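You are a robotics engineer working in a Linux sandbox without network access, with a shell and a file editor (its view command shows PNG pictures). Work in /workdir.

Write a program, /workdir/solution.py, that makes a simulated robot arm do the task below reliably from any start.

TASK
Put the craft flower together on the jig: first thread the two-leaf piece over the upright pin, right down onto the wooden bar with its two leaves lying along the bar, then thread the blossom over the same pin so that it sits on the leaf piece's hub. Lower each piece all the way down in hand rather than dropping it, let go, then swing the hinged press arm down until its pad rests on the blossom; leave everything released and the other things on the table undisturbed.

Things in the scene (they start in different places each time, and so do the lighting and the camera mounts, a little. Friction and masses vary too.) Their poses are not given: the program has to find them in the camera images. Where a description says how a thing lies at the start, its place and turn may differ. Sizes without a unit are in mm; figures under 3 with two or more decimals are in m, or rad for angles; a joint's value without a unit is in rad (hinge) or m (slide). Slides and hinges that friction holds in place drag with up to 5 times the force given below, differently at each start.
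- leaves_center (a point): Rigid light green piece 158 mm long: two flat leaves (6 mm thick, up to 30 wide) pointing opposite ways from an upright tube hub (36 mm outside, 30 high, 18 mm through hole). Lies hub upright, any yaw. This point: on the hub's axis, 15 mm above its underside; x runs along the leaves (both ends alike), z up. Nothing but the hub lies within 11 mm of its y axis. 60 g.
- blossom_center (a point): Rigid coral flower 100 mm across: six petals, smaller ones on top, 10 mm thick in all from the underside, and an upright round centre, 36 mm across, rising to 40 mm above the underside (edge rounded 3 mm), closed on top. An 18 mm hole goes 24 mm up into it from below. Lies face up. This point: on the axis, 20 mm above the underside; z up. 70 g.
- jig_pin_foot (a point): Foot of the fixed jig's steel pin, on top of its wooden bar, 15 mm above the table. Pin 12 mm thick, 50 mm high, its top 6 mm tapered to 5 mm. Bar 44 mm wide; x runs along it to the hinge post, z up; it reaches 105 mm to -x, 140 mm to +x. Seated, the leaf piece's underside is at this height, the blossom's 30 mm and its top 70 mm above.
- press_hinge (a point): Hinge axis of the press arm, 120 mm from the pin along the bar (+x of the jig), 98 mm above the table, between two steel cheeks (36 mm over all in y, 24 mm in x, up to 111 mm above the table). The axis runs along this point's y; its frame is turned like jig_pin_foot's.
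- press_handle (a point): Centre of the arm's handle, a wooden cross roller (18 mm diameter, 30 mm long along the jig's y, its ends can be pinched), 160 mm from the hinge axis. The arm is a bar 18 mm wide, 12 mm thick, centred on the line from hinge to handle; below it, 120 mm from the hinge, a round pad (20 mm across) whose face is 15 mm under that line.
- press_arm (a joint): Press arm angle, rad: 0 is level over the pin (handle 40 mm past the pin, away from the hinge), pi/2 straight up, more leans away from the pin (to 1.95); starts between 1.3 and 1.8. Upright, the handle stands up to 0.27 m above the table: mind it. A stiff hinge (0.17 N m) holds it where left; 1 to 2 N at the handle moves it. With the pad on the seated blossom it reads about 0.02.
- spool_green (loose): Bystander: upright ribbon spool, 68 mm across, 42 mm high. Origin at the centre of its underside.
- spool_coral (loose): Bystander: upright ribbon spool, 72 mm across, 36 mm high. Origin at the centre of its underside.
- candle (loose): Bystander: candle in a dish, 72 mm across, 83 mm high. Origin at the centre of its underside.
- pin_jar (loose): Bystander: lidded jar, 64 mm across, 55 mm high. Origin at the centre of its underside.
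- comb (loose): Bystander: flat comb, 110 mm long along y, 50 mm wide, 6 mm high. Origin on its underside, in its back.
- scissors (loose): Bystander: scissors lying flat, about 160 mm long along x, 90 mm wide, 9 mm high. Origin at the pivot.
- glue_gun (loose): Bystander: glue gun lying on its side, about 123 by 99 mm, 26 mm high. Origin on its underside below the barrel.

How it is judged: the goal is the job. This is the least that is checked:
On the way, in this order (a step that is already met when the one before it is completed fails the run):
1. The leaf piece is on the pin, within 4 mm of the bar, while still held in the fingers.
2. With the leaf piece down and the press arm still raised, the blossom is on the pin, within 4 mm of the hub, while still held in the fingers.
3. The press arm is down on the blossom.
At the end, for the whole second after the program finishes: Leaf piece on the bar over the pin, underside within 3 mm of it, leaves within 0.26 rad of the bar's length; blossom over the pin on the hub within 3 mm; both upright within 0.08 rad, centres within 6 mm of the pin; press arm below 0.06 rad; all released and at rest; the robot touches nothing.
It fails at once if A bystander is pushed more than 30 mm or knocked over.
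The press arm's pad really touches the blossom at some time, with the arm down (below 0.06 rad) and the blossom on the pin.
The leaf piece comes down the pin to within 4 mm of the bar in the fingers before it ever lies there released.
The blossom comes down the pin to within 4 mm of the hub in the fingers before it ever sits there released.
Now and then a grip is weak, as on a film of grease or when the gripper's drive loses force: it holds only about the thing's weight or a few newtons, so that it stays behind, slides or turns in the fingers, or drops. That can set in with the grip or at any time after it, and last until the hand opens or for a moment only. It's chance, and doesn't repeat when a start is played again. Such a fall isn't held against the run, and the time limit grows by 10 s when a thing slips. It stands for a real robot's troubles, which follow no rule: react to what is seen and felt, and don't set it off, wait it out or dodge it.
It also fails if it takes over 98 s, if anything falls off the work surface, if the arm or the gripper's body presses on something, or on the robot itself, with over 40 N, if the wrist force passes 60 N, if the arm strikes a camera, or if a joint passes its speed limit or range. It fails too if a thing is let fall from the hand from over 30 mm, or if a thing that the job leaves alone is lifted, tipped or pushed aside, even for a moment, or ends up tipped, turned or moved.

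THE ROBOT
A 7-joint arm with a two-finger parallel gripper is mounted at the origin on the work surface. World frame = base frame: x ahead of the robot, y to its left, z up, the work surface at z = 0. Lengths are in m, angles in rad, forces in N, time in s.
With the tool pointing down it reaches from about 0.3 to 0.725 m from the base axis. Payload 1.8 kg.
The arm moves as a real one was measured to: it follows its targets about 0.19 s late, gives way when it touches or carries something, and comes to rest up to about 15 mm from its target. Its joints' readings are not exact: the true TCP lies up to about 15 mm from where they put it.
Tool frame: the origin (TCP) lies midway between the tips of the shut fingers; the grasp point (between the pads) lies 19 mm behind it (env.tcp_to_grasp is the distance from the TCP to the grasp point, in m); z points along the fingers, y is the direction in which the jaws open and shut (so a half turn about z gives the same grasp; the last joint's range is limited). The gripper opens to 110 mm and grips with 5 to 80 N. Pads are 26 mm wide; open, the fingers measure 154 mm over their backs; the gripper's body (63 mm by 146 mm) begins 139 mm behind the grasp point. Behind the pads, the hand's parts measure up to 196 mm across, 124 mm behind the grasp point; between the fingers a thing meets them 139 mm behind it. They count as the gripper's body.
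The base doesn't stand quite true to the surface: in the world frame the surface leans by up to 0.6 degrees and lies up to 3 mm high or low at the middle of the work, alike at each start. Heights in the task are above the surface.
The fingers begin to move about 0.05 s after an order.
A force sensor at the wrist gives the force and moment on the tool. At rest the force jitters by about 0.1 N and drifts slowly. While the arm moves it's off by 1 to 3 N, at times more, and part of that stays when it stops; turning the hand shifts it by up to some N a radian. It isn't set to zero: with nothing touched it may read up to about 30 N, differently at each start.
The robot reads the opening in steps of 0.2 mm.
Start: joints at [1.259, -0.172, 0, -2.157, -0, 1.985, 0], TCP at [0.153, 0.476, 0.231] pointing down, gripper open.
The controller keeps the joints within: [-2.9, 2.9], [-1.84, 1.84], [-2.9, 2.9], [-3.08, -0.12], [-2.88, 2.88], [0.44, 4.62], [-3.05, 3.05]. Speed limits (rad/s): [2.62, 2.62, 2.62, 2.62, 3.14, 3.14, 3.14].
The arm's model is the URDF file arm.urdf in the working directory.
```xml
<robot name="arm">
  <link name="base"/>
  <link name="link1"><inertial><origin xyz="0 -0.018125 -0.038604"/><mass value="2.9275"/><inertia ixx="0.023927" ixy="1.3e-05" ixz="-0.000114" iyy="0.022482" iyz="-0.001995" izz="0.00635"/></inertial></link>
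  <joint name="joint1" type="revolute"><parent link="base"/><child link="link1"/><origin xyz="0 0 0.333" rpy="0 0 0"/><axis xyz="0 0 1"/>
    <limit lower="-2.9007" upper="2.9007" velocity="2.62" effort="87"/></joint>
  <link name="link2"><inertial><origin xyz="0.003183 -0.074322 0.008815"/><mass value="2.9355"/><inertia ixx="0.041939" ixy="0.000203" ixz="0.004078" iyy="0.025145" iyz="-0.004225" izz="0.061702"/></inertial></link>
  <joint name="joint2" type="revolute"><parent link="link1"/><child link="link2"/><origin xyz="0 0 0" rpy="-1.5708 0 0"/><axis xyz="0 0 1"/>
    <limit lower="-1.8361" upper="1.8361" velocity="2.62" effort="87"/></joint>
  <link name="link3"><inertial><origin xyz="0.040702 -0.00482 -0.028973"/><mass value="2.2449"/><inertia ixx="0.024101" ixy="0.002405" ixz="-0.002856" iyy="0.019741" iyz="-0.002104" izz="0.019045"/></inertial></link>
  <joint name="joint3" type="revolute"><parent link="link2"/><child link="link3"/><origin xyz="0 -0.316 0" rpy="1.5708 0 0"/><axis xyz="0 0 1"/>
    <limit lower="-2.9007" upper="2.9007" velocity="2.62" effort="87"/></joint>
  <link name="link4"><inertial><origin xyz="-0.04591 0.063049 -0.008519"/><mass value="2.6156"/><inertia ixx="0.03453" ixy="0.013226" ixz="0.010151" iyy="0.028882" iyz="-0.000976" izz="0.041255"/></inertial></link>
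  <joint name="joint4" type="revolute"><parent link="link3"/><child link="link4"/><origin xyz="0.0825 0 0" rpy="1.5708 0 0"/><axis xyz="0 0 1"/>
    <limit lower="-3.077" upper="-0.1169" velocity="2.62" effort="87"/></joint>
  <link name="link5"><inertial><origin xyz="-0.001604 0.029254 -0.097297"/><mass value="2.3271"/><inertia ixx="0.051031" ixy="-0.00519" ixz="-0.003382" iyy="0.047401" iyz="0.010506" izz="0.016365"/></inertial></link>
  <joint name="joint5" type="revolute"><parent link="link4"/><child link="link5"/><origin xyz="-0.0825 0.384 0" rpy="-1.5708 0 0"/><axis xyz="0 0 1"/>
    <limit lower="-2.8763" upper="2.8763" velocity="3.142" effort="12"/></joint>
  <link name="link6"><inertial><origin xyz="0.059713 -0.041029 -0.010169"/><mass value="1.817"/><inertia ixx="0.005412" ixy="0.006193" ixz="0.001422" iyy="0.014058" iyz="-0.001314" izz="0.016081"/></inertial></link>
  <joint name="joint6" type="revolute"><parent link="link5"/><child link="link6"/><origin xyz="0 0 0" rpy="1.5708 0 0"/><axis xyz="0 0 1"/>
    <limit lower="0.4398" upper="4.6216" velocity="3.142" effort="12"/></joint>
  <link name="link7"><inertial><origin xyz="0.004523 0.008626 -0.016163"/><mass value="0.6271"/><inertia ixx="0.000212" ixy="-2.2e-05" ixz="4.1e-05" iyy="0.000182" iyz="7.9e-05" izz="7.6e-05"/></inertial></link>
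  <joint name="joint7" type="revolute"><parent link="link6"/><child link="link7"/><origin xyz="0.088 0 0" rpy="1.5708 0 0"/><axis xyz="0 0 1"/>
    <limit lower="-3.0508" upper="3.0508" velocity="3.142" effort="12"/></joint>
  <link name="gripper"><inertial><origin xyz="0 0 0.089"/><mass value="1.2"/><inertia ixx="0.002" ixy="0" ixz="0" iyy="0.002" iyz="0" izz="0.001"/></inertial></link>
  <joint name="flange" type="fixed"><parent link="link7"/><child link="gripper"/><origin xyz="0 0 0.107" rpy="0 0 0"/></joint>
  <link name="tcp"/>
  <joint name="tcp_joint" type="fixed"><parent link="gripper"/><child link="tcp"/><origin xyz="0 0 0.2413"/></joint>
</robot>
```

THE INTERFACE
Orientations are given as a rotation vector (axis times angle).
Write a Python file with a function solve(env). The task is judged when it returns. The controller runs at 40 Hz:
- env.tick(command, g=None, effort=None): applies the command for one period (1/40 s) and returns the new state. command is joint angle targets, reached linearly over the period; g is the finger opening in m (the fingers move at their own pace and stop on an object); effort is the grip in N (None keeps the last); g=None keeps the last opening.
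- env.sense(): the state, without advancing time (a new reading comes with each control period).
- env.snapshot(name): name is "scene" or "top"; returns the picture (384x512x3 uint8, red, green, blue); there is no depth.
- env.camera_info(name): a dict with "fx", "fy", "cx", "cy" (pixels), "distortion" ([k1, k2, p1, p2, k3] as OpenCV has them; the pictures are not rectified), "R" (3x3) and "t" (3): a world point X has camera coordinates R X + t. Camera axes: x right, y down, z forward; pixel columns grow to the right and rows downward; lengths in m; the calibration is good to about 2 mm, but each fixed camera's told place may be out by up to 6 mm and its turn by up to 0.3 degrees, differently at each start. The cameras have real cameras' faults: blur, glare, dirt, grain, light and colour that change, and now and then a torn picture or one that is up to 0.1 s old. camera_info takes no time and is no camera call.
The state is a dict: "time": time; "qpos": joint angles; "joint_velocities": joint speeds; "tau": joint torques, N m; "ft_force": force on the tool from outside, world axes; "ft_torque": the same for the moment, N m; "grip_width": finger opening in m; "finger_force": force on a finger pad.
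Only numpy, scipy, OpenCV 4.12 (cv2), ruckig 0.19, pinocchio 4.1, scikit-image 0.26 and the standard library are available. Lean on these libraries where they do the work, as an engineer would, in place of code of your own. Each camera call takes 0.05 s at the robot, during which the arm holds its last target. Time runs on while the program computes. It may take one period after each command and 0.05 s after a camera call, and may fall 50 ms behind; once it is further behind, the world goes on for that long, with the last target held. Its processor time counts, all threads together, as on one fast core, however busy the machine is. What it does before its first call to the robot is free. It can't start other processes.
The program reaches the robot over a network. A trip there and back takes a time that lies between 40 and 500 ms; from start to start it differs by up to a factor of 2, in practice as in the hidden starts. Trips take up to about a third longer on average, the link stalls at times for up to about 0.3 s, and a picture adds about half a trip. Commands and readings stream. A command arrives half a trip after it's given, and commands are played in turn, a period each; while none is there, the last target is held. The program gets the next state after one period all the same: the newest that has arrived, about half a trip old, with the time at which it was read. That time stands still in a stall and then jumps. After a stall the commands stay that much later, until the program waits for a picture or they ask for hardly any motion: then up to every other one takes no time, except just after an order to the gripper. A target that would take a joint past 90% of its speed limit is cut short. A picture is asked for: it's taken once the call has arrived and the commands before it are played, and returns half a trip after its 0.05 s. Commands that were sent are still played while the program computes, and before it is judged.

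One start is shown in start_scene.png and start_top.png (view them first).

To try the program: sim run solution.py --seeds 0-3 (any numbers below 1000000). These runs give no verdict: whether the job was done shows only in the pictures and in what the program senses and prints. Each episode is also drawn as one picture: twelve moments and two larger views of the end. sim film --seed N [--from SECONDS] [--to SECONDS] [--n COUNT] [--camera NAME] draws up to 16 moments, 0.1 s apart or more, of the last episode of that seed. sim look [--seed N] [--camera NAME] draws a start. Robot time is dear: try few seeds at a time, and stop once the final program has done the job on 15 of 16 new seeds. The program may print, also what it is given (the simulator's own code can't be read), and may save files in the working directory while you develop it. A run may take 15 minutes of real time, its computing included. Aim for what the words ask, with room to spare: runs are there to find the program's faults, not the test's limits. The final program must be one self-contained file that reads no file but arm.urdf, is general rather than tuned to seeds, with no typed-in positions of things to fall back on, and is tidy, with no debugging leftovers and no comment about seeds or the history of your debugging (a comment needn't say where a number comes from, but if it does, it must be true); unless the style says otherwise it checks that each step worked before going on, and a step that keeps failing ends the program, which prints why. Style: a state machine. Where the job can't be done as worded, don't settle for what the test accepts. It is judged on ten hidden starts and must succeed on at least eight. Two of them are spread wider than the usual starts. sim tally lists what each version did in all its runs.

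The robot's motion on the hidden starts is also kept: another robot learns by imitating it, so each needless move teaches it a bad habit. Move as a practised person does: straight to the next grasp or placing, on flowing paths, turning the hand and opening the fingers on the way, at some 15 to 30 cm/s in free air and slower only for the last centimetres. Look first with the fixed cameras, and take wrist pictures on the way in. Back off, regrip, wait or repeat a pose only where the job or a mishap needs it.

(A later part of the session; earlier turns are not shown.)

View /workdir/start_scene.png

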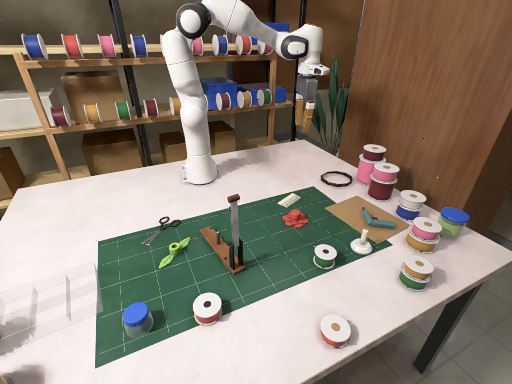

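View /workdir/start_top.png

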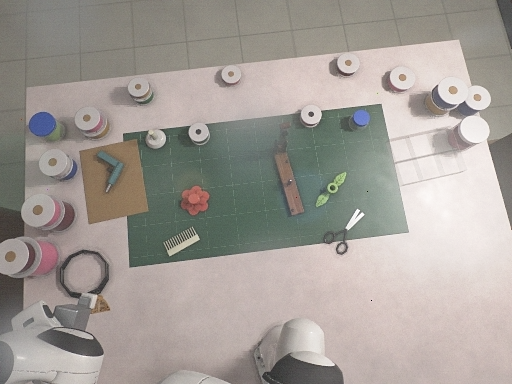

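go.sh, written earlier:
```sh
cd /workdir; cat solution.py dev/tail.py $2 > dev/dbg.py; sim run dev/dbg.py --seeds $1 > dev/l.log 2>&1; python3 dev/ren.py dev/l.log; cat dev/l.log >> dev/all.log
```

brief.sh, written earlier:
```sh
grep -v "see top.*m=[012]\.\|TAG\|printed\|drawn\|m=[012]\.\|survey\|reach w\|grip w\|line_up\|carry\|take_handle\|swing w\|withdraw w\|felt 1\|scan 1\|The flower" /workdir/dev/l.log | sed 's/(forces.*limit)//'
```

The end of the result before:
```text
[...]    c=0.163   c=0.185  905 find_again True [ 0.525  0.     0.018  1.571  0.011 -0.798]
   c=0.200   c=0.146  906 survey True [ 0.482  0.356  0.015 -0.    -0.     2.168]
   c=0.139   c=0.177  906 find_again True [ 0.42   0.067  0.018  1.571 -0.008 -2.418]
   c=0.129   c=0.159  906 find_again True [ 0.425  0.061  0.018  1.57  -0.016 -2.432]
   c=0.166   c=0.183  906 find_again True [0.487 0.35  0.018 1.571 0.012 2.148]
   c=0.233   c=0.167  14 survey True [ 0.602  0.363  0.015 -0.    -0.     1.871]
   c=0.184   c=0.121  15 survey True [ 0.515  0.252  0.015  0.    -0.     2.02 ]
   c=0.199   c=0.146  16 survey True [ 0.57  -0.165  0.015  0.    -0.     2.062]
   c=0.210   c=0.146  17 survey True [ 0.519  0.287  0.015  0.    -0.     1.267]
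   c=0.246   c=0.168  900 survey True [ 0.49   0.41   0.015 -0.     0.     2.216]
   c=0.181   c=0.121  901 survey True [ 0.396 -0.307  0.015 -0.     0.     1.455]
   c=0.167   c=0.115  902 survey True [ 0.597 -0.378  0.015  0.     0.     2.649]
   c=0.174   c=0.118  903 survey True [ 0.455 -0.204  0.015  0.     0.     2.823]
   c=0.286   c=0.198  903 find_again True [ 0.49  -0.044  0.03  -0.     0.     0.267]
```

```bash
cd /workdir; sed -i '/^_lo=Job.lower/,$d' dev/fA.py; bash dev/go.sh 900 dev/fA.py; bash dev/brief.sh | grep -v "see \|thread w\|CONTACT"| cut -c1-150;  bash dev/go.sh 904-906 dev/fD.py; grep -v "wood\|handle \[\|finger \[\|TAG\|m=[01]\." dev/l.log | cut -c1-140; python3 dev/fall.py 904 905 906
```

View /workdir/dev/z.png

```text
seed 900: ran (31.22 s, 1.46 s of it while the program computed)
  peaks : {'wrist_N': 19.06, 'joint_speed': 0.31}
    INJECT aim error [-5.2   7.95]
    9.2 s: the leaves did not go down the pin; trying again
    11.7 s: the leaves did not go down the pin; trying again
    14.1 s: the leaves did not go down the pin; trying again
    16.6 s: the leaves did not go down the pin; trying again
    19.2 s: the leaves did not go down the pin; trying again
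    21.7 s: the leaves did not go down the pin; trying again
    24.1 s: the leaves did not go down the pin; trying again
    27.0 s: the leaves did not go down the pin; trying again
    end 29.6 joints [ 4.33 -1.53  2.36 -5.79  8.81  1.59  0.7 ] table [ 1.41 -6.35 -2.46] jig [ 0.43  0.04 -0.24] [1.72]
    Giving up: the leaves did not go down the pin, 9 times.
1 run
seed 904: ran (44.32 s, 1.75 s of it while the program computed)
  peaks (forces smoothed over 0.04 s; joint_speed as a share of its limit): {'wrist_N': 15.36, 'joint_speed': 0.72}
  printed:
    0.0 survey w=110.5 ff=0
        scan 1.5500000000000003
    0.3 reach w=110.5 ff=0
    5.0 grip w=63.9 ff=0
    5.6 carry w=32.1 ff=40 held [-2.04 -0.    5.6  -0.    0.    0.  ] frompin [  93.65 -329.41   -0.  ]
    INJECT drop ('carry', 'leaves')
    7.6 recover w=41.7 ff=0
    7.6 s: the leaves slipped from the fingers; trying again
    8.0 look_down w=45.9 ff=0
        see scene leaves NONE c=-0.00
    8.2 find_again w=63.2 ff=0
        see scene leaves [-0.19  0.05 -0.06  0.    0.09] sd [0.24 0.28 0.03 0.02 0.03] c=0.19 m=2.4
    11.1 stand_up w=63.9 ff=0
    11.1 s: the leaves lay on their side; trying again
    25.6 look_down w=63.9 ff=0
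        see scene leaves [-0.95  2.83 -0.01] sd [0.29 0.23 0.02] c=0.12 m=2.1
    26.7 reach w=63.9 ff=0
    29.0 grip w=63.9 ff=0
    29.6 carry w=30.9 ff=40 held [-0.37  0.    4.33  0.    0.   -0.02] frompin [ 107.1  -329.      0.17]
    32.1 line_up w=30.6 ff=40 held [-0.37  0.    4.33  0.    0.   -0.02] frompin [ 0.91  5.89 79.03]
        see scene leaves [ 0.73  0.67  0.07 -0.01] sd [0.32 0.35 0.05 0.04] c=0.20 m=2.7
    32.3 thread w=30.6 ff=40 held [ 0.23  0.2   3.71  0.    0.01 -0.01] frompin [ 3.01  5.89 75.93]
    34.1 release w=30.6 ff=40 held [-0.33  0.16  2.61 -0.    0.01 -0.01] frompin [ 0.7   2.91 15.56]
    34.5 reach w=51.9 ff=0
    36.8 grip w=63.9 ff=0
    37.4 carry w=31.3 ff=40 held [-1.49 -0.   -2.69 -0.    0.    1.05] frompin [ 18.56 306.99   0.04]
    INJECT drop ('carry', 'blossom')
    39.2 recover w=41.7 ff=0
    39.2 s: the blossom slipped from the fingers; trying again
    39.6 look_down w=47.8 ff=0
        see scene blossom NONE c=0.00
    39.8 find_again w=63.6 ff=0
        see top blossom [-1.85  0.73 -0.65 -0.06  0.13] sd [0.25 0.28 0.03 0.04 0.03] c=0.41 m=3.3
        see scene blossom [-5.88 -0.97 -0.13 -0.05  0.32] sd [0.43 0.36 0.03 0.03 0.09] c=0.24 m=12.2
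        see scene blossom [-5.42 -0.57  0.02 -0.06  0.22] sd [0.41 0.35 0.03 0.03 0.06] c=0.25 m=11.7
    end 42.6 joints [ 5.47 -3.66  3.24 -5.03 10.86  0.79  0.68] table [ 1.02 -5.41 -2.52] jig [ 0.42 -0.02 -0.2 ] [1.55]
    Giving up: the blossom fell over and cannot be gripped from above.
seed 905: stopped at 40.97 s: the force at the wrist passed 60 N (40.97 s, 1.74 s of it while the program computed)
  peaks (forces smoothed over 0.04 s; joint_speed as a share of its limit): {'wrist_N': 67.24, 'joint_speed': 0.63}
  printed:
    0.0 survey w=110.5 ff=0
        scan 1.6000000000000003
    0.3 reach w=110.5 ff=0
    5.2 grip w=63.9 ff=0
    5.8 carry w=32.1 ff=40 held [-1.58  0.    5.73  0.   -0.    3.14] frompin [  40.91 -337.48    0.02]
    INJECT drop ('carry', 'leaves')
    7.7 recover w=41.3 ff=0
    7.7 s: the leaves slipped from the fingers; trying again
    8.2 look_down w=46.9 ff=0
        see scene leaves NONE c=0.01
    8.4 find_again w=63.8 ff=0
        see scene leaves [-0.62 -0.67 -0.05  0.01  0.19] sd [0.21 0.23 0.03 0.02 0.02] c=0.16 m=4.6
        see scene leaves [-0.65 -0.38 -0.09 -0.    0.09] sd [0.21 0.23 0.03 0.02 0.02] c=0.16 m=3.3
    11.7 stand_up w=63.9 ff=0
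    11.7 s: the leaves lay on their side; trying again
    22.7 look_down w=63.9 ff=0
    23.3 reach w=63.9 ff=0
    25.6 grip w=63.9 ff=0
    26.2 carry w=30.8 ff=40 held [-0.66  0.    4.99  0.    0.   -0.02] frompin [  37.96 -337.5     0.01]
    28.4 line_up w=30.8 ff=40 held [-0.66  0.    4.99  0.    0.   -0.02] frompin [-0.99  1.22 78.3 ]
    28.7 thread w=30.8 ff=40 held [-1.05 -0.06  5.86 -0.   -0.    0.  ] frompin [-1.39  0.29 76.52]
    30.5 release w=30.8 ff=40 held [-1.1  -0.06  5.74 -0.   -0.    0.  ] frompin [-0.26  0.3  15.09]
    31.0 reach w=52.9 ff=0
    32.8 grip w=63.9 ff=0
    33.4 carry w=30.9 ff=40 held [ 0.32  0.   -3.43 -0.   -0.    0.53] frompin [-72.71 134.8    0.09]
    INJECT drop ('carry', 'blossom')
    34.7 recover w=41.8 ff=0
    34.7 s: the blossom slipped from the fingers; trying again
    35.1 look_down w=45.9 ff=0
        see scene blossom NONE c=0.00
    35.3 find_again w=63.2 ff=0
        see top blossom [-1.01  0.1  -0.29  0.53  0.03] sd [0.29 0.29 0.05 0.04 0.04] c=0.31 m=3.0
        see scene blossom [ 0.13  2.41 -0.35 -0.19 -0.32] sd [0.45 0.37 0.03 0.04 0.06] c=0.07 m=9.1
        see scene blossom [-5.14 -2.56 -0.23 -0.06  0.25] sd [0.41 0.42 0.04 0.04 0.07] c=0.18 m=10.4
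    38.5 reach w=63.9 ff=0
    end 40.9 joints [ 5.41 -1.33  3.41 -6.3  10.11 -0.11  0.66] table [ 1.52 -6.42 -2.45] jig [ 0.55  0.07 -0.33] [1.63]
seed 906: ran (64.41 s, 2.82 s of it while the program computed)
  peaks (forces smoothed over 0.04 s; joint_speed as a share of its limit): {'wrist_N': 7.16, 'joint_speed': 0.71}
  printed:
    0.0 survey w=110.5 ff=0
        scan 1.7000000000000004
    0.3 reach w=110.5 ff=0
    4.1 grip w=63.9 ff=0
    4.7 carry w=32.1 ff=40 held [-0.77  0.    6.81  0.    0.   -0.  ] frompin [ 93.72 369.16  -0.01]
    INJECT drop ('carry', 'leaves')
    7.1 recover w=41.7 ff=0
    7.1 s: the leaves slipped from the fingers; trying again
    7.5 look_down w=47.8 ff=0
        see scene leaves NONE c=0.00
    7.7 find_again w=63.2 ff=0
        see scene leaves [-0.11  0.2   0.07 -0.   -0.06] sd [0.26 0.26 0.04 0.03 0.02] c=0.28 m=2.2
        see scene leaves [-0.01  0.17  0.09 -0.01 -0.04] sd [0.27 0.25 0.03 0.03 0.03] c=0.28 m=2.2
    10.7 stand_up w=63.9 ff=0
    10.7 s: the leaves lay on their side; trying again
    23.0 look_down w=63.9 ff=0
    23.2 reach w=63.9 ff=0
    25.4 grip w=63.9 ff=0
    25.9 carry w=32.1 ff=40 held [-0.38  0.    4.78  0.    0.   -0.01] frompin [ 99.41 370.41   0.01]
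    28.3 line_up w=32.1 ff=40 held [-0.38  0.    4.78  0.    0.   -0.01] frompin [-1.25  1.08 78.27]
        see scene leaves [ 0.76  0.36 -0.01 -0.01] sd [0.25 0.25 0.02 0.02] c=0.30 m=2.2
    28.6 thread w=32.1 ff=40 held [ 0.91  0.24  4.64  0.    0.   -0.02] frompin [ 0.8   1.59 76.21]
    30.5 release w=32.1 ff=40 held [ 0.84  0.21  4.52 -0.    0.   -0.02] frompin [ 0.64  2.07 15.07]
    31.0 reach w=53.7 ff=0
    33.5 grip w=63.9 ff=0
    34.0 carry w=33.0 ff=40 held [-0.62 -0.   -3.16  0.    0.    0.52] frompin [  85.81 -351.4    -0.  ]
    INJECT drop ('carry', 'blossom')
    36.0 recover w=41.5 ff=0
    36.0 s: the blossom slipped from the fingers; trying again
    36.5 look_down w=44.7 ff=0
        see scene blossom NONE c=0.00
    36.7 find_again w=63.6 ff=0
        see top blossom [ 3.24 -0.57  0.59  0.04  0.04] sd [0.27 0.29 0.04 0.04 0.03] c=0.33 m=3.0
        see scene blossom [ 1.19 -7.04 -0.06 -0.13  0.16] sd [0.3  0.3  0.04 0.04 0.04] c=0.36 m=4.7
        see scene blossom [ 0.5  -4.85  0.02 -0.13 -0.24] sd [0.32 0.38 0.04 0.05 0.06] c=0.31 m=4.7
    39.7 reach w=63.9 ff=0
    42.5 grip w=63.9 ff=0
    43.2 s: the fingers missed the blossom; trying again
    43.6 find_again w=45.9 ff=0
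        see top blossom [ 3.05 -1.17  0.6   0.12  0.1 ] sd [0.27 0.28 0.04 0.04 0.03] c=0.32 m=3.1
        see scene blossom [-0.69 -7.17  0.21  0.02  0.18] sd [0.28 0.3  0.04 0.04 0.04] c=0.43 m=5.9
        see scene blossom [ 0.2  -5.89 -0.06 -0.13 -0.08] sd [0.28 0.32 0.04 0.04 0.05] c=0.37 m=3.5
    46.3 reach w=63.9 ff=0
    49.0 grip w=63.9 ff=0
    49.8 s: the fingers missed the blossom; trying again
    50.2 find_again w=45.9 ff=0
        see top blossom [ 3.14 -0.8   0.59  0.09  0.05] sd [0.27 0.28 0.04 0.04 0.03] c=0.32 m=3.0
        see scene blossom [ 0.89 -7.11 -0.03 -0.13  0.17] sd [0.29 0.29 0.04 0.04 0.04] c=0.38 m=4.7
        see scene blossom [-0.37 -5.58  0.07 -0.05 -0.18] sd [0.29 0.33 0.03 0.04 0.05] c=0.36 m=4.1
    53.0 reach w=63.9 ff=0
    55.6 grip w=63.9 ff=0
    56.4 s: the fingers missed the blossom; trying again
    56.8 find_again w=46.9 ff=0
        see top blossom [ 2.56 -0.69  0.61  0.09  0.03] sd [0.27 0.29 0.03 0.04 0.03] c=0.33 m=3.1
        see scene blossom [ 0.49 -7.22 -0.01 -0.08  0.18] sd [0.28 0.28 0.04 0.03 0.04] c=0.38 m=4.1
        see scene blossom [-0.87  0.17  0.14  0.1   0.13] sd [0.28 0.3  0.03 0.04 0.04] c=0.40 m=5.3
    59.4 reach w=63.9 ff=0
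    62.2 grip w=63.9 ff=0
    end 62.9 joints [ 6.1  -2.34  3.97 -5.77 10.86 -0.09  0.71] table [ 1.37 -6.57 -3.28] jig [ 0.45 -0.03  0.17] [1.7]
    Giving up: the fingers missed the blossom, 4 times.
seed 904 drawn, picture: /workdir/pics/film_64_904.png
seed 905 drawn, picture: /workdir/pics/film_64_905.png
seed 906 drawn, picture: /workdir/pics/film_64_906.png
3 run
```

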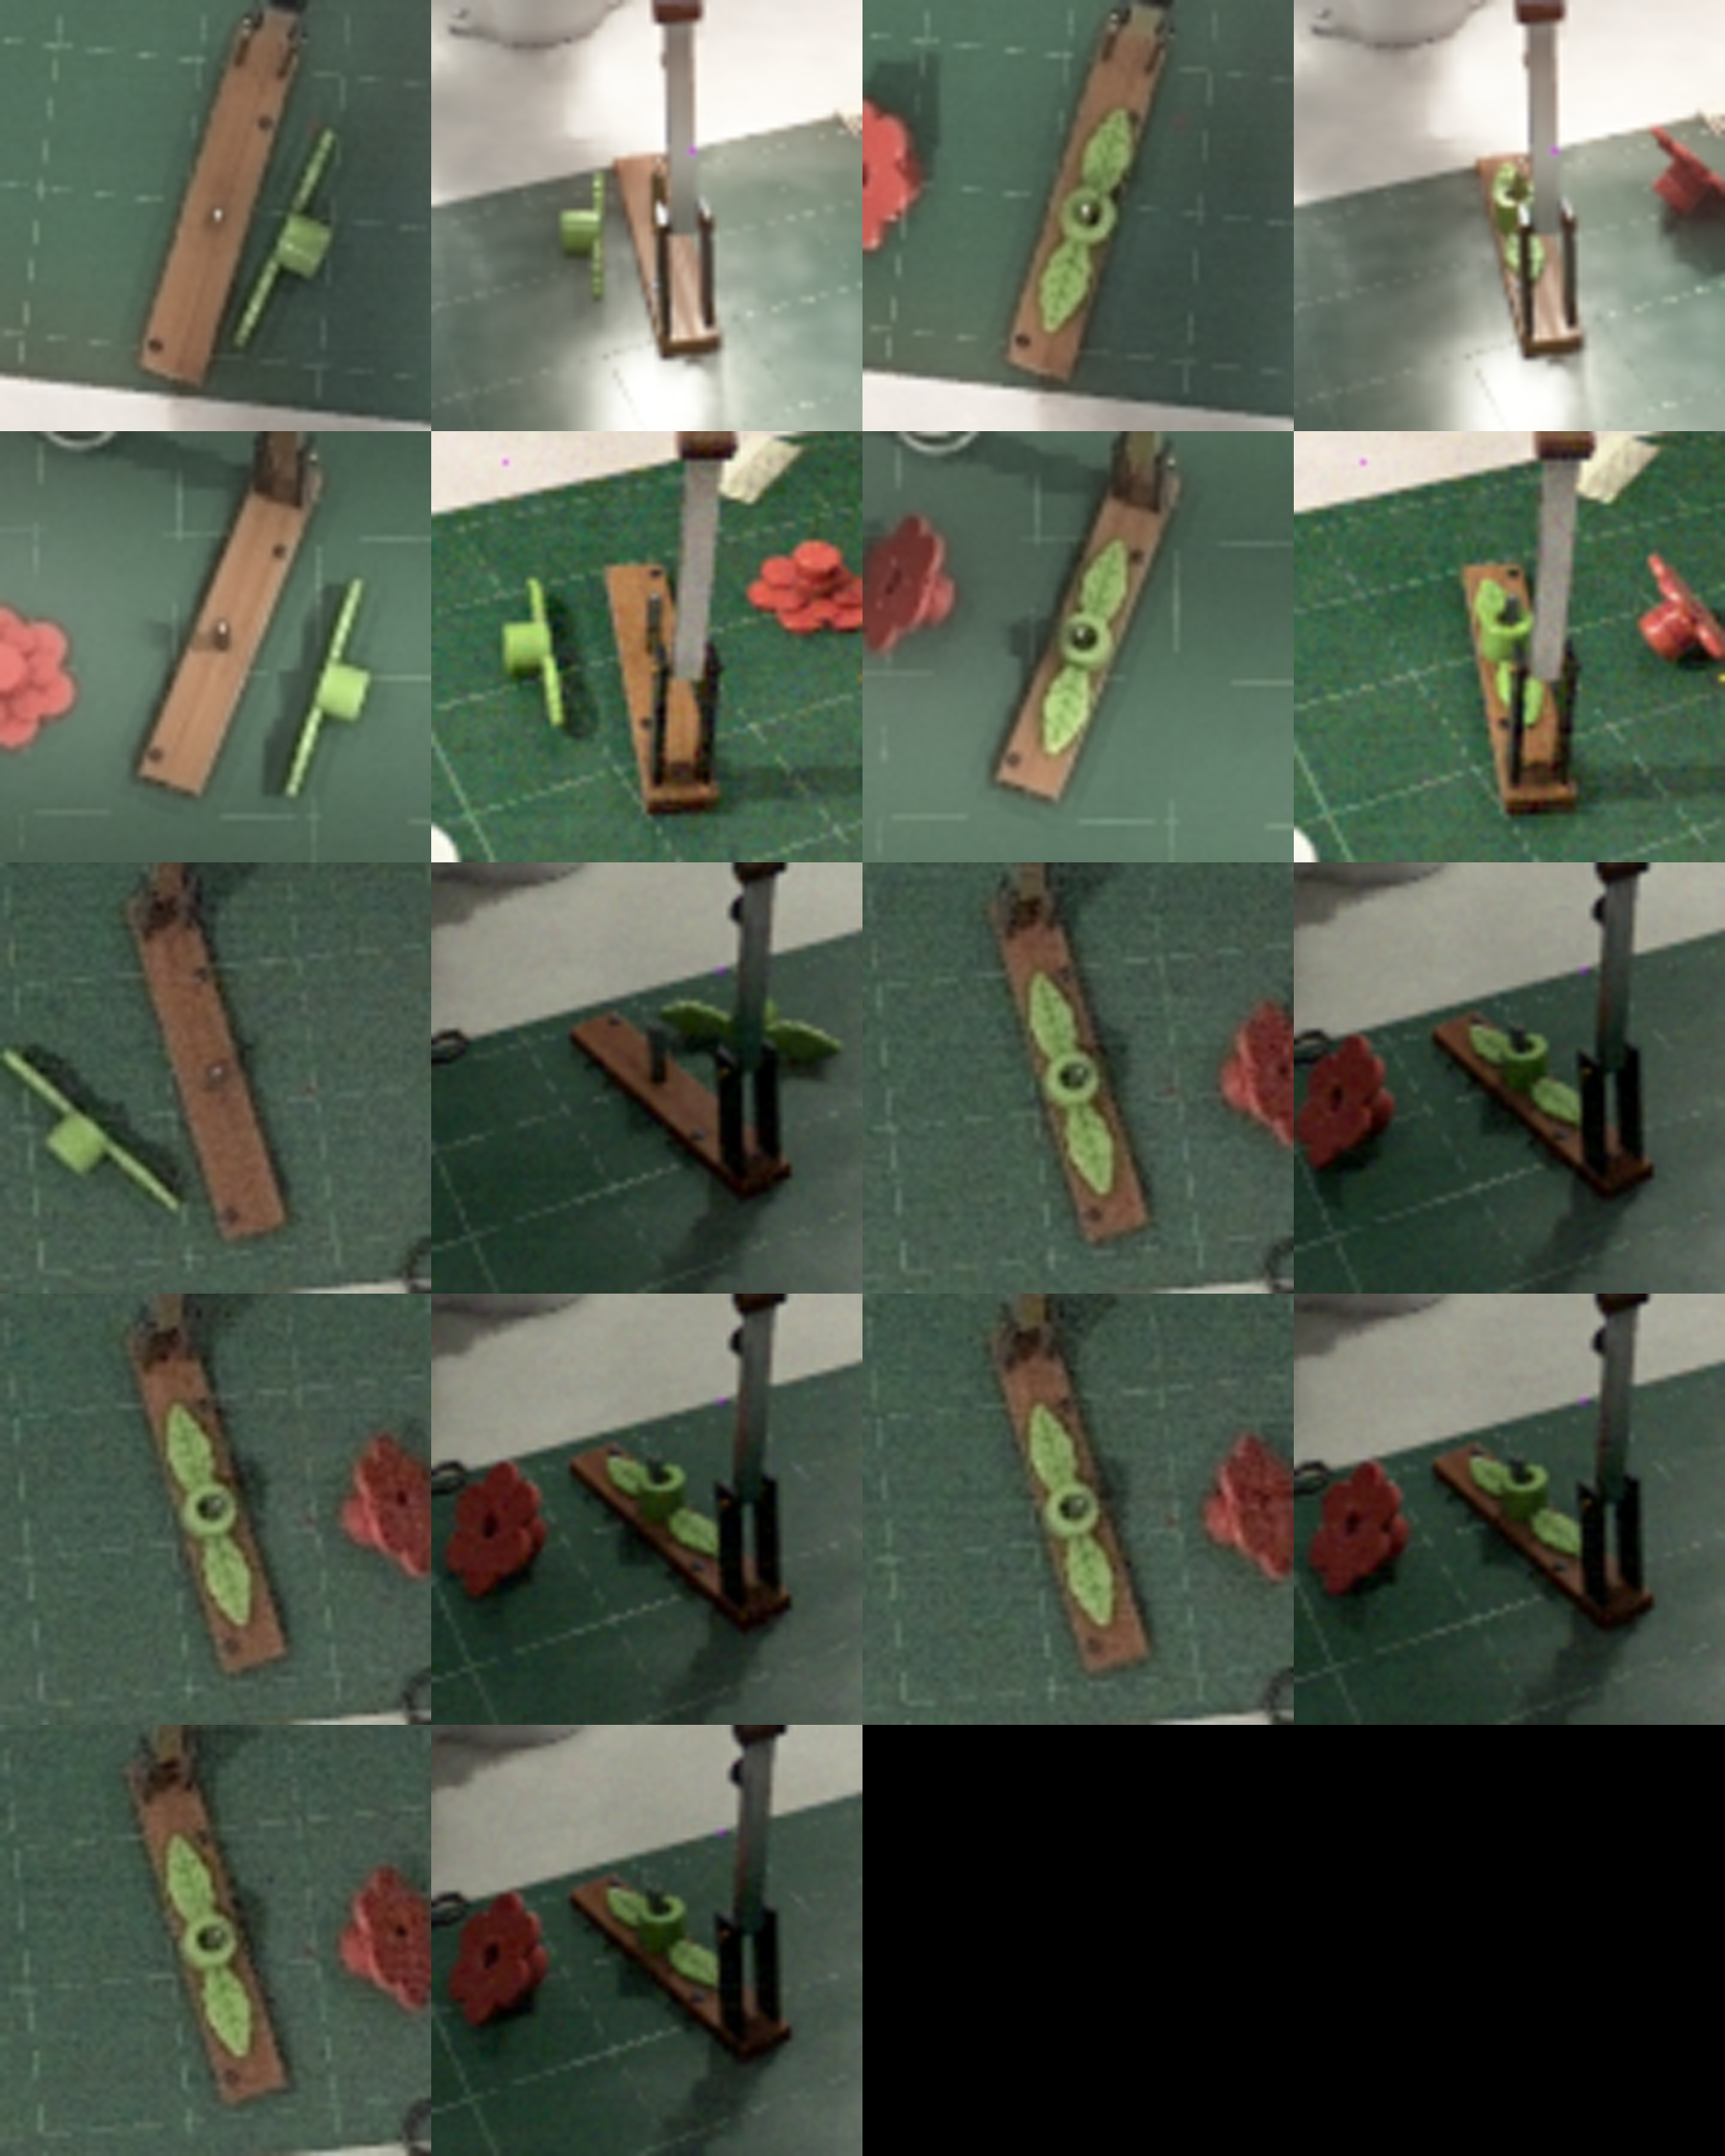

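```bash
cd /workdir; cat > dev/s2.py <<'E'
import sys,pickle; sys.path[:0]=['.','dev']
from solution import *; from plot import plot
d=pickle.load(open(f'data/r_s{sys.argv[1]}.pkl','rb')); e=[e for e in d['ev'] if e[0]=='line_up'][0]; b=Belief(Kinematics()); b.x=e[3]
L=[l[2] for l in d['log'] if e[2]['time']<l[2]['time']]; t=np.array([s['time'] for s in L]); P=np.array([b.jig().actInv(b.carried(s['qpos']).translation)*1e3 for s in L])
plot('dev/z.png',t,[('xy',P[:,:2]),('z',P[:,2]),('F',[s['ft_force']-L[3]['ft_force'] for s in L])],H=300)
E
python3 dev/s2.py 900
```

View /workdir/dev/z.png

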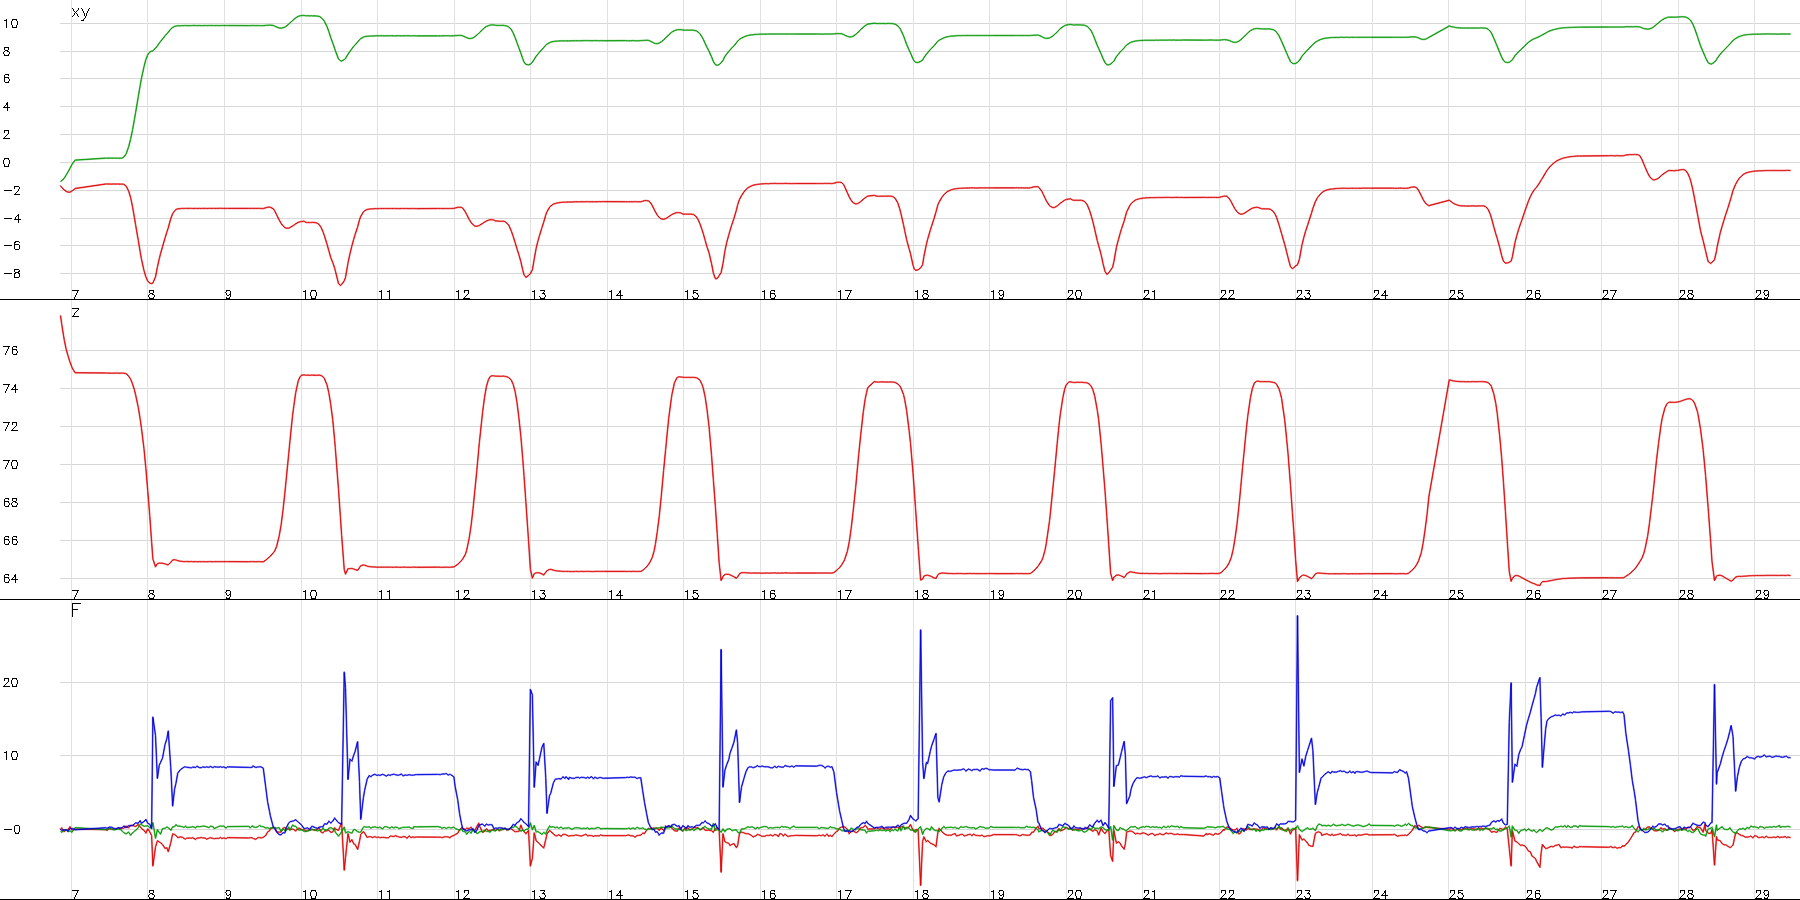

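```bash
cd /workdir; PYTHONPATH=dev python3 - <<'E'
from ed import *
rep('''        before = belief.carried(arm.q).translation
''','''        arm.unload()
        before = belief.in_hand().translation
''','(belief.carried(arm.q).translation - before)','(belief.in_hand().translation - before)',
'''            arm.move([arm.hand()], free=False)
''','''            arm.unload()
''','''    def settle(''','''    def unload(self):
        """Stop pressing on whatever has stopped the hand."""
        self.move([self.hand()], free=False)

    def settle(''',
'''UPRIGHT = pose([0, 0, 0])
ON_ITS_SIDE = frame_from([0, 0, HUB_WIDTH / 2, np.pi / 2, 0, 0])
''','''UPRIGHT = pose([0, 0, 0])

# How a toppled piece lies; the hand's frame on it, and its thickness there, for standing it up again;
# and how it is set down. The blossom is set on its rim, from where it tips onto its underside.
Toppled = namedtuple("Toppled", "lying hold thickness set_down")
TOPPLED = {
    "leaves": Toppled(frame_from([0, 0, 18 * MM, np.pi / 2, 0, 0]),
                      frame_from([0, -4 * MM, 19 * MM, 0, np.pi / 4, np.pi / 2]), HUB_WIDTH, UPRIGHT),
    "blossom": Toppled(frame_from([0, 0, 38 * MM, 2.27, 0, 0]),
                       frame_from([0, 26 * MM, 5 * MM, -np.pi / 2, 0, 0]), 10 * MM,
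                       frame_from([0, 0, 28 * MM, 0.66, 0, 0])),
}
''','''        if fallen and name == "leaves":
            postures.append((ON_ITS_SIDE,''','''        if fallen:
            postures.append((TOPPLED[name].lying,''','may lean or lie on its side','may lean or have toppled',
'''        if tilt_of(self.belief.lying(self.piece)) < 0.8:
            return self.reach
        if self.piece == "blossom":
            raise GiveUp("the blossom fell over and cannot be gripped from above")
        return self.stand_up
''','''        self.wary = True
        return self.reach if tilt_of(self.belief.lying(self.piece)) < 1.0 else self.stand_up
''','''        self.misses = 0
        self.setbacks''','''        self.misses = 0
        self.wary = False
        self.setbacks''','last=15 * MM, last_speed=0.08, until=blocked','last=(80 if self.wary else 15) * MM, last_speed=0.08, until=blocked',
'''        self.piece = "blossom"
''','''        self.piece, self.wary = "blossom", False
''','    SHUT = 19 * MM\n','','arm.opening, arm.effort = self.SHUT, effort','arm.opening, arm.effort = max(size - 14 * MM, 0), effort','arm.jaws < self.SHUT + MM','arm.jaws < arm.opening + MM',
'''    def holding(self, size=HUB_WIDTH):
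        return -8 * MM < self.arm.width - size < 3 * MM''','''    def holding(self):
        """Whether the jaws are as wide as the thing last gripped, less what the pads give."""
        return -8 * MM < self.arm.width - self.gripped < 3 * MM''','''        widths = deque(maxlen=4)
''','''        self.gripped, widths = size, deque(maxlen=4)
''','return self.holding(size)','return self.holding()','or not self.holding(HANDLE_LENGTH)','or not self.holding()','felt and self.holding(HANDLE_LENGTH)','felt and self.holding()',
'''        self.wary = False
        self.setbacks''','''        self.wary = False
        self.gripped = 0.0
        self.setbacks''')
between('    def stand_up(','    def take_handle','''    def stand_up(self):
        """Take a toppled piece with the hand slanted one way and set it down with it slanted the other."""
        arm, belief, toppled = self.arm, self.belief, TOPPLED[self.piece]
        self.setback(f"the {self.piece} toppled")
        fallen, home = belief.lying(self.piece), self.homes[self.piece].translation
        grasp = self.handiest([fallen * toppled.hold * pose([0, 0, 0], turn) for turn in (0, np.pi)])
        arm.opening = toppled.thickness + 28 * MM
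        arm.move(self.route(0, [grasp * pose(h * MM * UP) for h in (120, 2, 0)]), last=40 * MM)
        if not self.close(toppled.thickness, 30):
            self.let_go()
            return self.find_again
        hold = fallen.actInv(grasp)
        belief.reset("held", values_of(hold.actInv(pose(Belief.PIVOT))), np.zeros(6))
        place = self.handiest([pose(home, yaw) * toppled.set_down * hold for yaw in np.arange(-np.pi, np.pi, 0.25)])
        if arm.move(self.route(0.09, [raised(place, 0.09), raised(place, 0.02)], laden=True), speed=0.25,
                    until=lambda: not self.holding()):
            return self.recover
        arm.settle()
        self.lower([raised(place, -12 * MM)], toppled.set_down.translation[2])
        belief.lay(self.piece, pose(home, yaw_of(place * hold.inverse())), [0.01, 0.01, 0.5 * MM, 0.01, 0.01, 0.2])
        arm.opening = toppled.thickness + 20 * MM
        arm.unload()
        arm.move([place * pose(0.09 * UP), pose(home + 0.12 * UP, yaw_of(place))], speed=0.25)
        return self.look_down

''')
E
sed -i "s/for s in (904.*/for s in (904,905,906,14,15,16,17,903):/; s/'leaves'/'blossom'/g" dev/off2.py; python3 dev/off2.py
```

```text
   c=0.457   c=0.426  904 survey True [0.504 0.281 0.015 0.    0.    0.798]
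   c=0.462   c=0.428  904 find_again True [ 0.505  0.277  0.015  0.    -0.     0.799]
   c=0.358   c=0.461  904 find_again True [0.435 0.12  0.028 2.27  0.003 0.161]
   c=0.398   c=0.370  905 survey True [ 0.527  0.217  0.015 -0.    -0.     0.215]
   c=0.402   c=0.373  905 find_again True [ 0.526  0.217  0.015  0.    -0.     0.214]
   c=0.263   c=0.340  905 find_again True [ 0.588  0.183  0.028  2.27   0.002 -0.221]
   c=0.461   c=0.418  906 survey True [ 0.596 -0.355  0.015  0.    -0.     0.691]
   c=0.463   c=0.425  906 find_again True [ 0.596 -0.361  0.015  0.     0.     0.694]
   c=0.280   c=0.374  906 find_again True [ 0.439 -0.156  0.028  2.27   0.016 -3.099]
   c=0.270   c=0.358  906 find_again True [ 0.439 -0.144  0.028  2.27   0.    -3.003]
   c=0.272   c=0.363  906 find_again True [ 0.438 -0.144  0.028  2.27   0.014 -3.057]
   c=0.275   c=0.365  906 find_again True [ 0.439 -0.143  0.028  2.27   0.01  -3.059]
   c=0.329   c=0.305  14 survey True [ 0.549 -0.343  0.015 -0.     0.     0.67 ]
   c=0.343   c=0.318  15 survey True [ 0.412 -0.23   0.015 -0.    -0.     0.043]
   c=0.419   c=0.391  16 survey True [ 0.632  0.235  0.015 -0.    -0.     0.922]
   c=0.426   c=0.401  17 survey True [ 0.42  -0.382  0.015 -0.    -0.     0.167]
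   c=0.377   c=0.357  903 survey True [ 0.591  0.338  0.015 -0.    -0.     0.384]
   c=0.400   c=0.385  903 find_again True [ 0.484  0.027  0.015 -0.001 -0.001  0.458]
```

```bash
cd /workdir; bash dev/go.sh 900 dev/fA.py; bash dev/brief.sh | grep -v "see \|thread w\|CONTACT"| cut -c1-150; sed -i "s/WHEN=lambda n,J:/WHEN=lambda n,J:J.piece=='blossom' and /" dev/fD.py; bash dev/go.sh 904-906 dev/fD.py; grep -v "wood\|handle \[\|finger \[\|TAG\|m=[01]\.\|line_up\|thread w\|carry w\|scan 1\|felt 1" dev/l.log | cut -c1-140
```

```text
seed 900: ran (27.44 s, 1.06 s of it while the program computed)
  peaks : {'wrist_N': 15.15, 'joint_speed': 0.39}
    INJECT aim error [-5.2   7.95]
    8.9 s: the leaves did not go down the pin; trying again
    11.4 release w=32.1 ff=40 held [-2.93  0.17  5.61 -0.    0.   -3.12] frompin [ 1.03 -1.41 15.1 ]
    INJECT aim error [-5.06 -8.04]
    18.8 release w=32.8 ff=40 held [ 0.4   0.06 -2.6   0.   -0.    1.02] frompin [ 1.15  0.96 45.  ]
        felt 0.004 [1.72]
        scan 0.09999999999999999
    end 25.9 joints [ 4.46 -2.05  2.55 -5.48  9.15  1.75  0.74] table [ 1.49 -6.71 -2.29] jig [ 0.43  0.03 -0.24] [0.08]
1 run
seed 904: ran (45.42 s, 1.48 s of it while the program computed)
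  peaks (forces smoothed over 0.04 s; joint_speed as a share of its limit): {'wrist_N': 17.77, 'joint_speed': 0.42}
  printed:
    0.0 survey w=110.5 ff=0
    0.3 reach w=110.5 ff=0
    5.1 grip w=63.9 ff=0
        see scene leaves [ 1.07  0.02  0.08 -0.03] sd [0.35 0.31 0.05 0.04] c=0.20 m=2.4
    10.1 release w=32.1 ff=40 held [-3.71  0.15  5.   -0.    0.01 -0.  ] frompin [ 0.48  0.47 14.98]
    10.6 reach w=58.8 ff=0
    12.9 grip w=63.9 ff=0
    INJECT drop ('carry', 'blossom')
    15.2 recover w=41.7 ff=0
    15.2 s: the blossom slipped from the fingers; trying again
    15.6 look_down w=46.9 ff=0
        see scene blossom NONE c=-0.00
    15.9 find_again w=63.9 ff=0
        see scene blossom [ 0.2  -0.41 -0.01  0.   -0.09] sd [0.25 0.24 0.02 0.02 0.04] c=0.34 m=2.4
    18.7 stand_up w=63.9 ff=0
    18.7 s: the blossom toppled; trying again
    30.5 look_down w=29.9 ff=0
    30.7 reach w=29.9 ff=0
    32.9 grip w=63.9 ff=0
    36.9 release w=33.0 ff=40 held [-0.86  0.07 -1.96 -0.   -0.    0.79] frompin [-0.24  0.9  45.1 ]
    37.4 take_handle w=55.9 ff=0
    39.5 swing w=27.7 ff=25
    42.0 withdraw w=27.7 ff=25
        felt 0.002 [1.55]
        scan 0.09999999999999999
        see scene handle NONE c=0.00
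    end 43.8 joints [ 5.15 -2.34  2.92 -5.3  10.21  1.43  0.73] table [ 1.22 -6.38 -2.56] jig [ 0.42 -0.02 -0.2 ] [0.1]
    The flower is assembled and the press arm is down.
seed 905: ran (33.62 s, 1.53 s of it while the program computed)
  peaks (forces smoothed over 0.04 s; joint_speed as a share of its limit): {'wrist_N': 14.35, 'joint_speed': 0.31}
  printed:
    0.0 survey w=110.5 ff=0
    0.3 reach w=110.5 ff=0
    5.0 grip w=63.9 ff=0
        see scene leaves [-0.82 -0.8  -0.07  0.07] sd [0.31 0.28 0.05 0.04] c=0.35 m=2.6
    9.8 release w=32.1 ff=40 held [-2.33 -0.09  6.68  0.   -0.    3.16] frompin [-0.28  0.33 15.13]
    10.3 reach w=55.9 ff=0
    12.2 grip w=63.9 ff=0
    INJECT drop ('carry', 'blossom')
    14.1 recover w=41.1 ff=0
    14.1 s: the blossom slipped from the fingers; trying again
    14.6 look_down w=51.9 ff=0
        see scene blossom [-2.66 10.06  0.09] sd [0.26 0.25 0.04] c=0.43 m=10.0
    14.9 find_again w=63.9 ff=0
        see scene blossom [-0.22 -0.33  0.07  0.04  0.02] sd [0.21 0.21 0.02 0.02 0.02] c=0.48 m=2.5
        see scene blossom [-0.14  0.06  0.08  0.03  0.01] sd [0.21 0.21 0.02 0.02 0.02] c=0.48 m=2.3
    17.9 reach w=63.9 ff=0
    21.8 grip w=63.9 ff=0
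    25.1 release w=33.0 ff=40 held [ 0.46  0.03 -1.75 -0.    0.    0.52] frompin [-0.29  0.76 45.06]
    25.6 take_handle w=52.9 ff=0
    27.7 swing w=27.7 ff=25
    30.4 withdraw w=27.7 ff=25
        felt -0.002 [1.63]
        scan 0.02
    end 32.0 joints [ 5.52 -1.19  3.69 -6.5   9.72 -0.36  0.67] table [ 1.47 -6.64 -2.53] jig [ 0.55  0.07 -0.33] [0.02]
    The flower is assembled and the press arm is down.
seed 906: ran (55.67 s, 3.17 s of it while the program computed)
  peaks (forces smoothed over 0.04 s; joint_speed as a share of its limit): {'wrist_N': 14.38, 'joint_speed': 0.38}
  printed:
    0.0 survey w=110.5 ff=0
    0.3 reach w=110.5 ff=0
    4.2 grip w=63.9 ff=0
    5.4 recover w=22.1 ff=0
    5.4 s: the leaves slipped from the fingers; trying again
    5.8 look_down w=46.9 ff=0
    6.0 reach w=63.2 ff=0
    7.4 grip w=63.9 ff=0
        see scene leaves [ 1.18  0.27 -0.01 -0.01] sd [0.26 0.25 0.03 0.03] c=0.28 m=2.6
    13.0 release w=31.1 ff=40 held [ 2.16  0.25  6.71 -0.    0.   -0.  ] frompin [ 2.47  0.94 14.91]
    13.5 reach w=62.2 ff=0
    16.0 grip w=63.9 ff=0
    INJECT drop ('carry', 'blossom')
    18.6 recover w=41.5 ff=0
    18.6 s: the blossom slipped from the fingers; trying again
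    19.0 look_down w=45.9 ff=0
        see scene blossom NONE c=0.00
    19.2 find_again w=63.6 ff=0
        see scene blossom [-0.45 -9.48  0.17 -0.    0.01] sd [0.23 0.22 0.02 0.02 0.03] c=0.41 m=4.1
    22.2 reach w=63.9 ff=0
    25.6 grip w=63.9 ff=0
    26.3 s: the fingers missed the blossom; trying again
    26.7 find_again w=45.9 ff=0
        see scene blossom [-0.16 -9.45  0.14  0.04  0.01] sd [0.23 0.22 0.02 0.02 0.03] c=0.42 m=3.7
    29.4 reach w=63.9 ff=0
    32.8 grip w=63.9 ff=0
    33.5 s: the fingers missed the blossom; trying again
    33.9 find_again w=45.9 ff=0
        see scene blossom [-0.38 -9.64  0.16  0.01  0.02] sd [0.23 0.22 0.02 0.02 0.03] c=0.43 m=4.0
    36.6 reach w=63.9 ff=0
    40.0 grip w=63.9 ff=0
    40.7 s: the fingers missed the blossom; trying again
    41.1 find_again w=44.7 ff=0
        see scene blossom [-0.46 -9.62  0.18 -0.    0.02] sd [0.23 0.22 0.02 0.02 0.03] c=0.41 m=4.6
        see scene blossom [-1.63  0.27 -0.16 -0.13  0.18] sd [0.38 0.25 0.03 0.03 0.05] c=0.04 m=6.7
    43.8 reach w=63.9 ff=0
    47.2 s: the fingers met something on the way to the blossom; trying again
    47.2 find_again w=63.9 ff=7
        see scene blossom [ -0.19 -10.03   0.12  -0.     0.02] sd [0.23 0.22 0.02 0.02 0.03] c=0.42 m=3.1
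        see scene blossom [-0.07 -0.11 -0.04 -0.07  0.03] sd [0.23 0.22 0.02 0.02 0.03] c=0.42 m=2.1
    50.0 reach w=63.9 ff=0
    53.4 grip w=63.9 ff=0
    end 54.2 joints [ 5.87 -2.71  3.65 -5.29 10.83  0.51  0.72] table [ 1.21 -6.81 -3.68] jig [ 0.45 -0.03  0.17] [1.7]
    Giving up: the fingers missed the blossom, 4 times.
seed 904 drawn, picture: /workdir/pics/film_68_904.png
seed 905 drawn, picture: /workdir/pics/film_68_905.png
seed 906 drawn, picture: /workdir/pics/film_68_906.png
3 run
```

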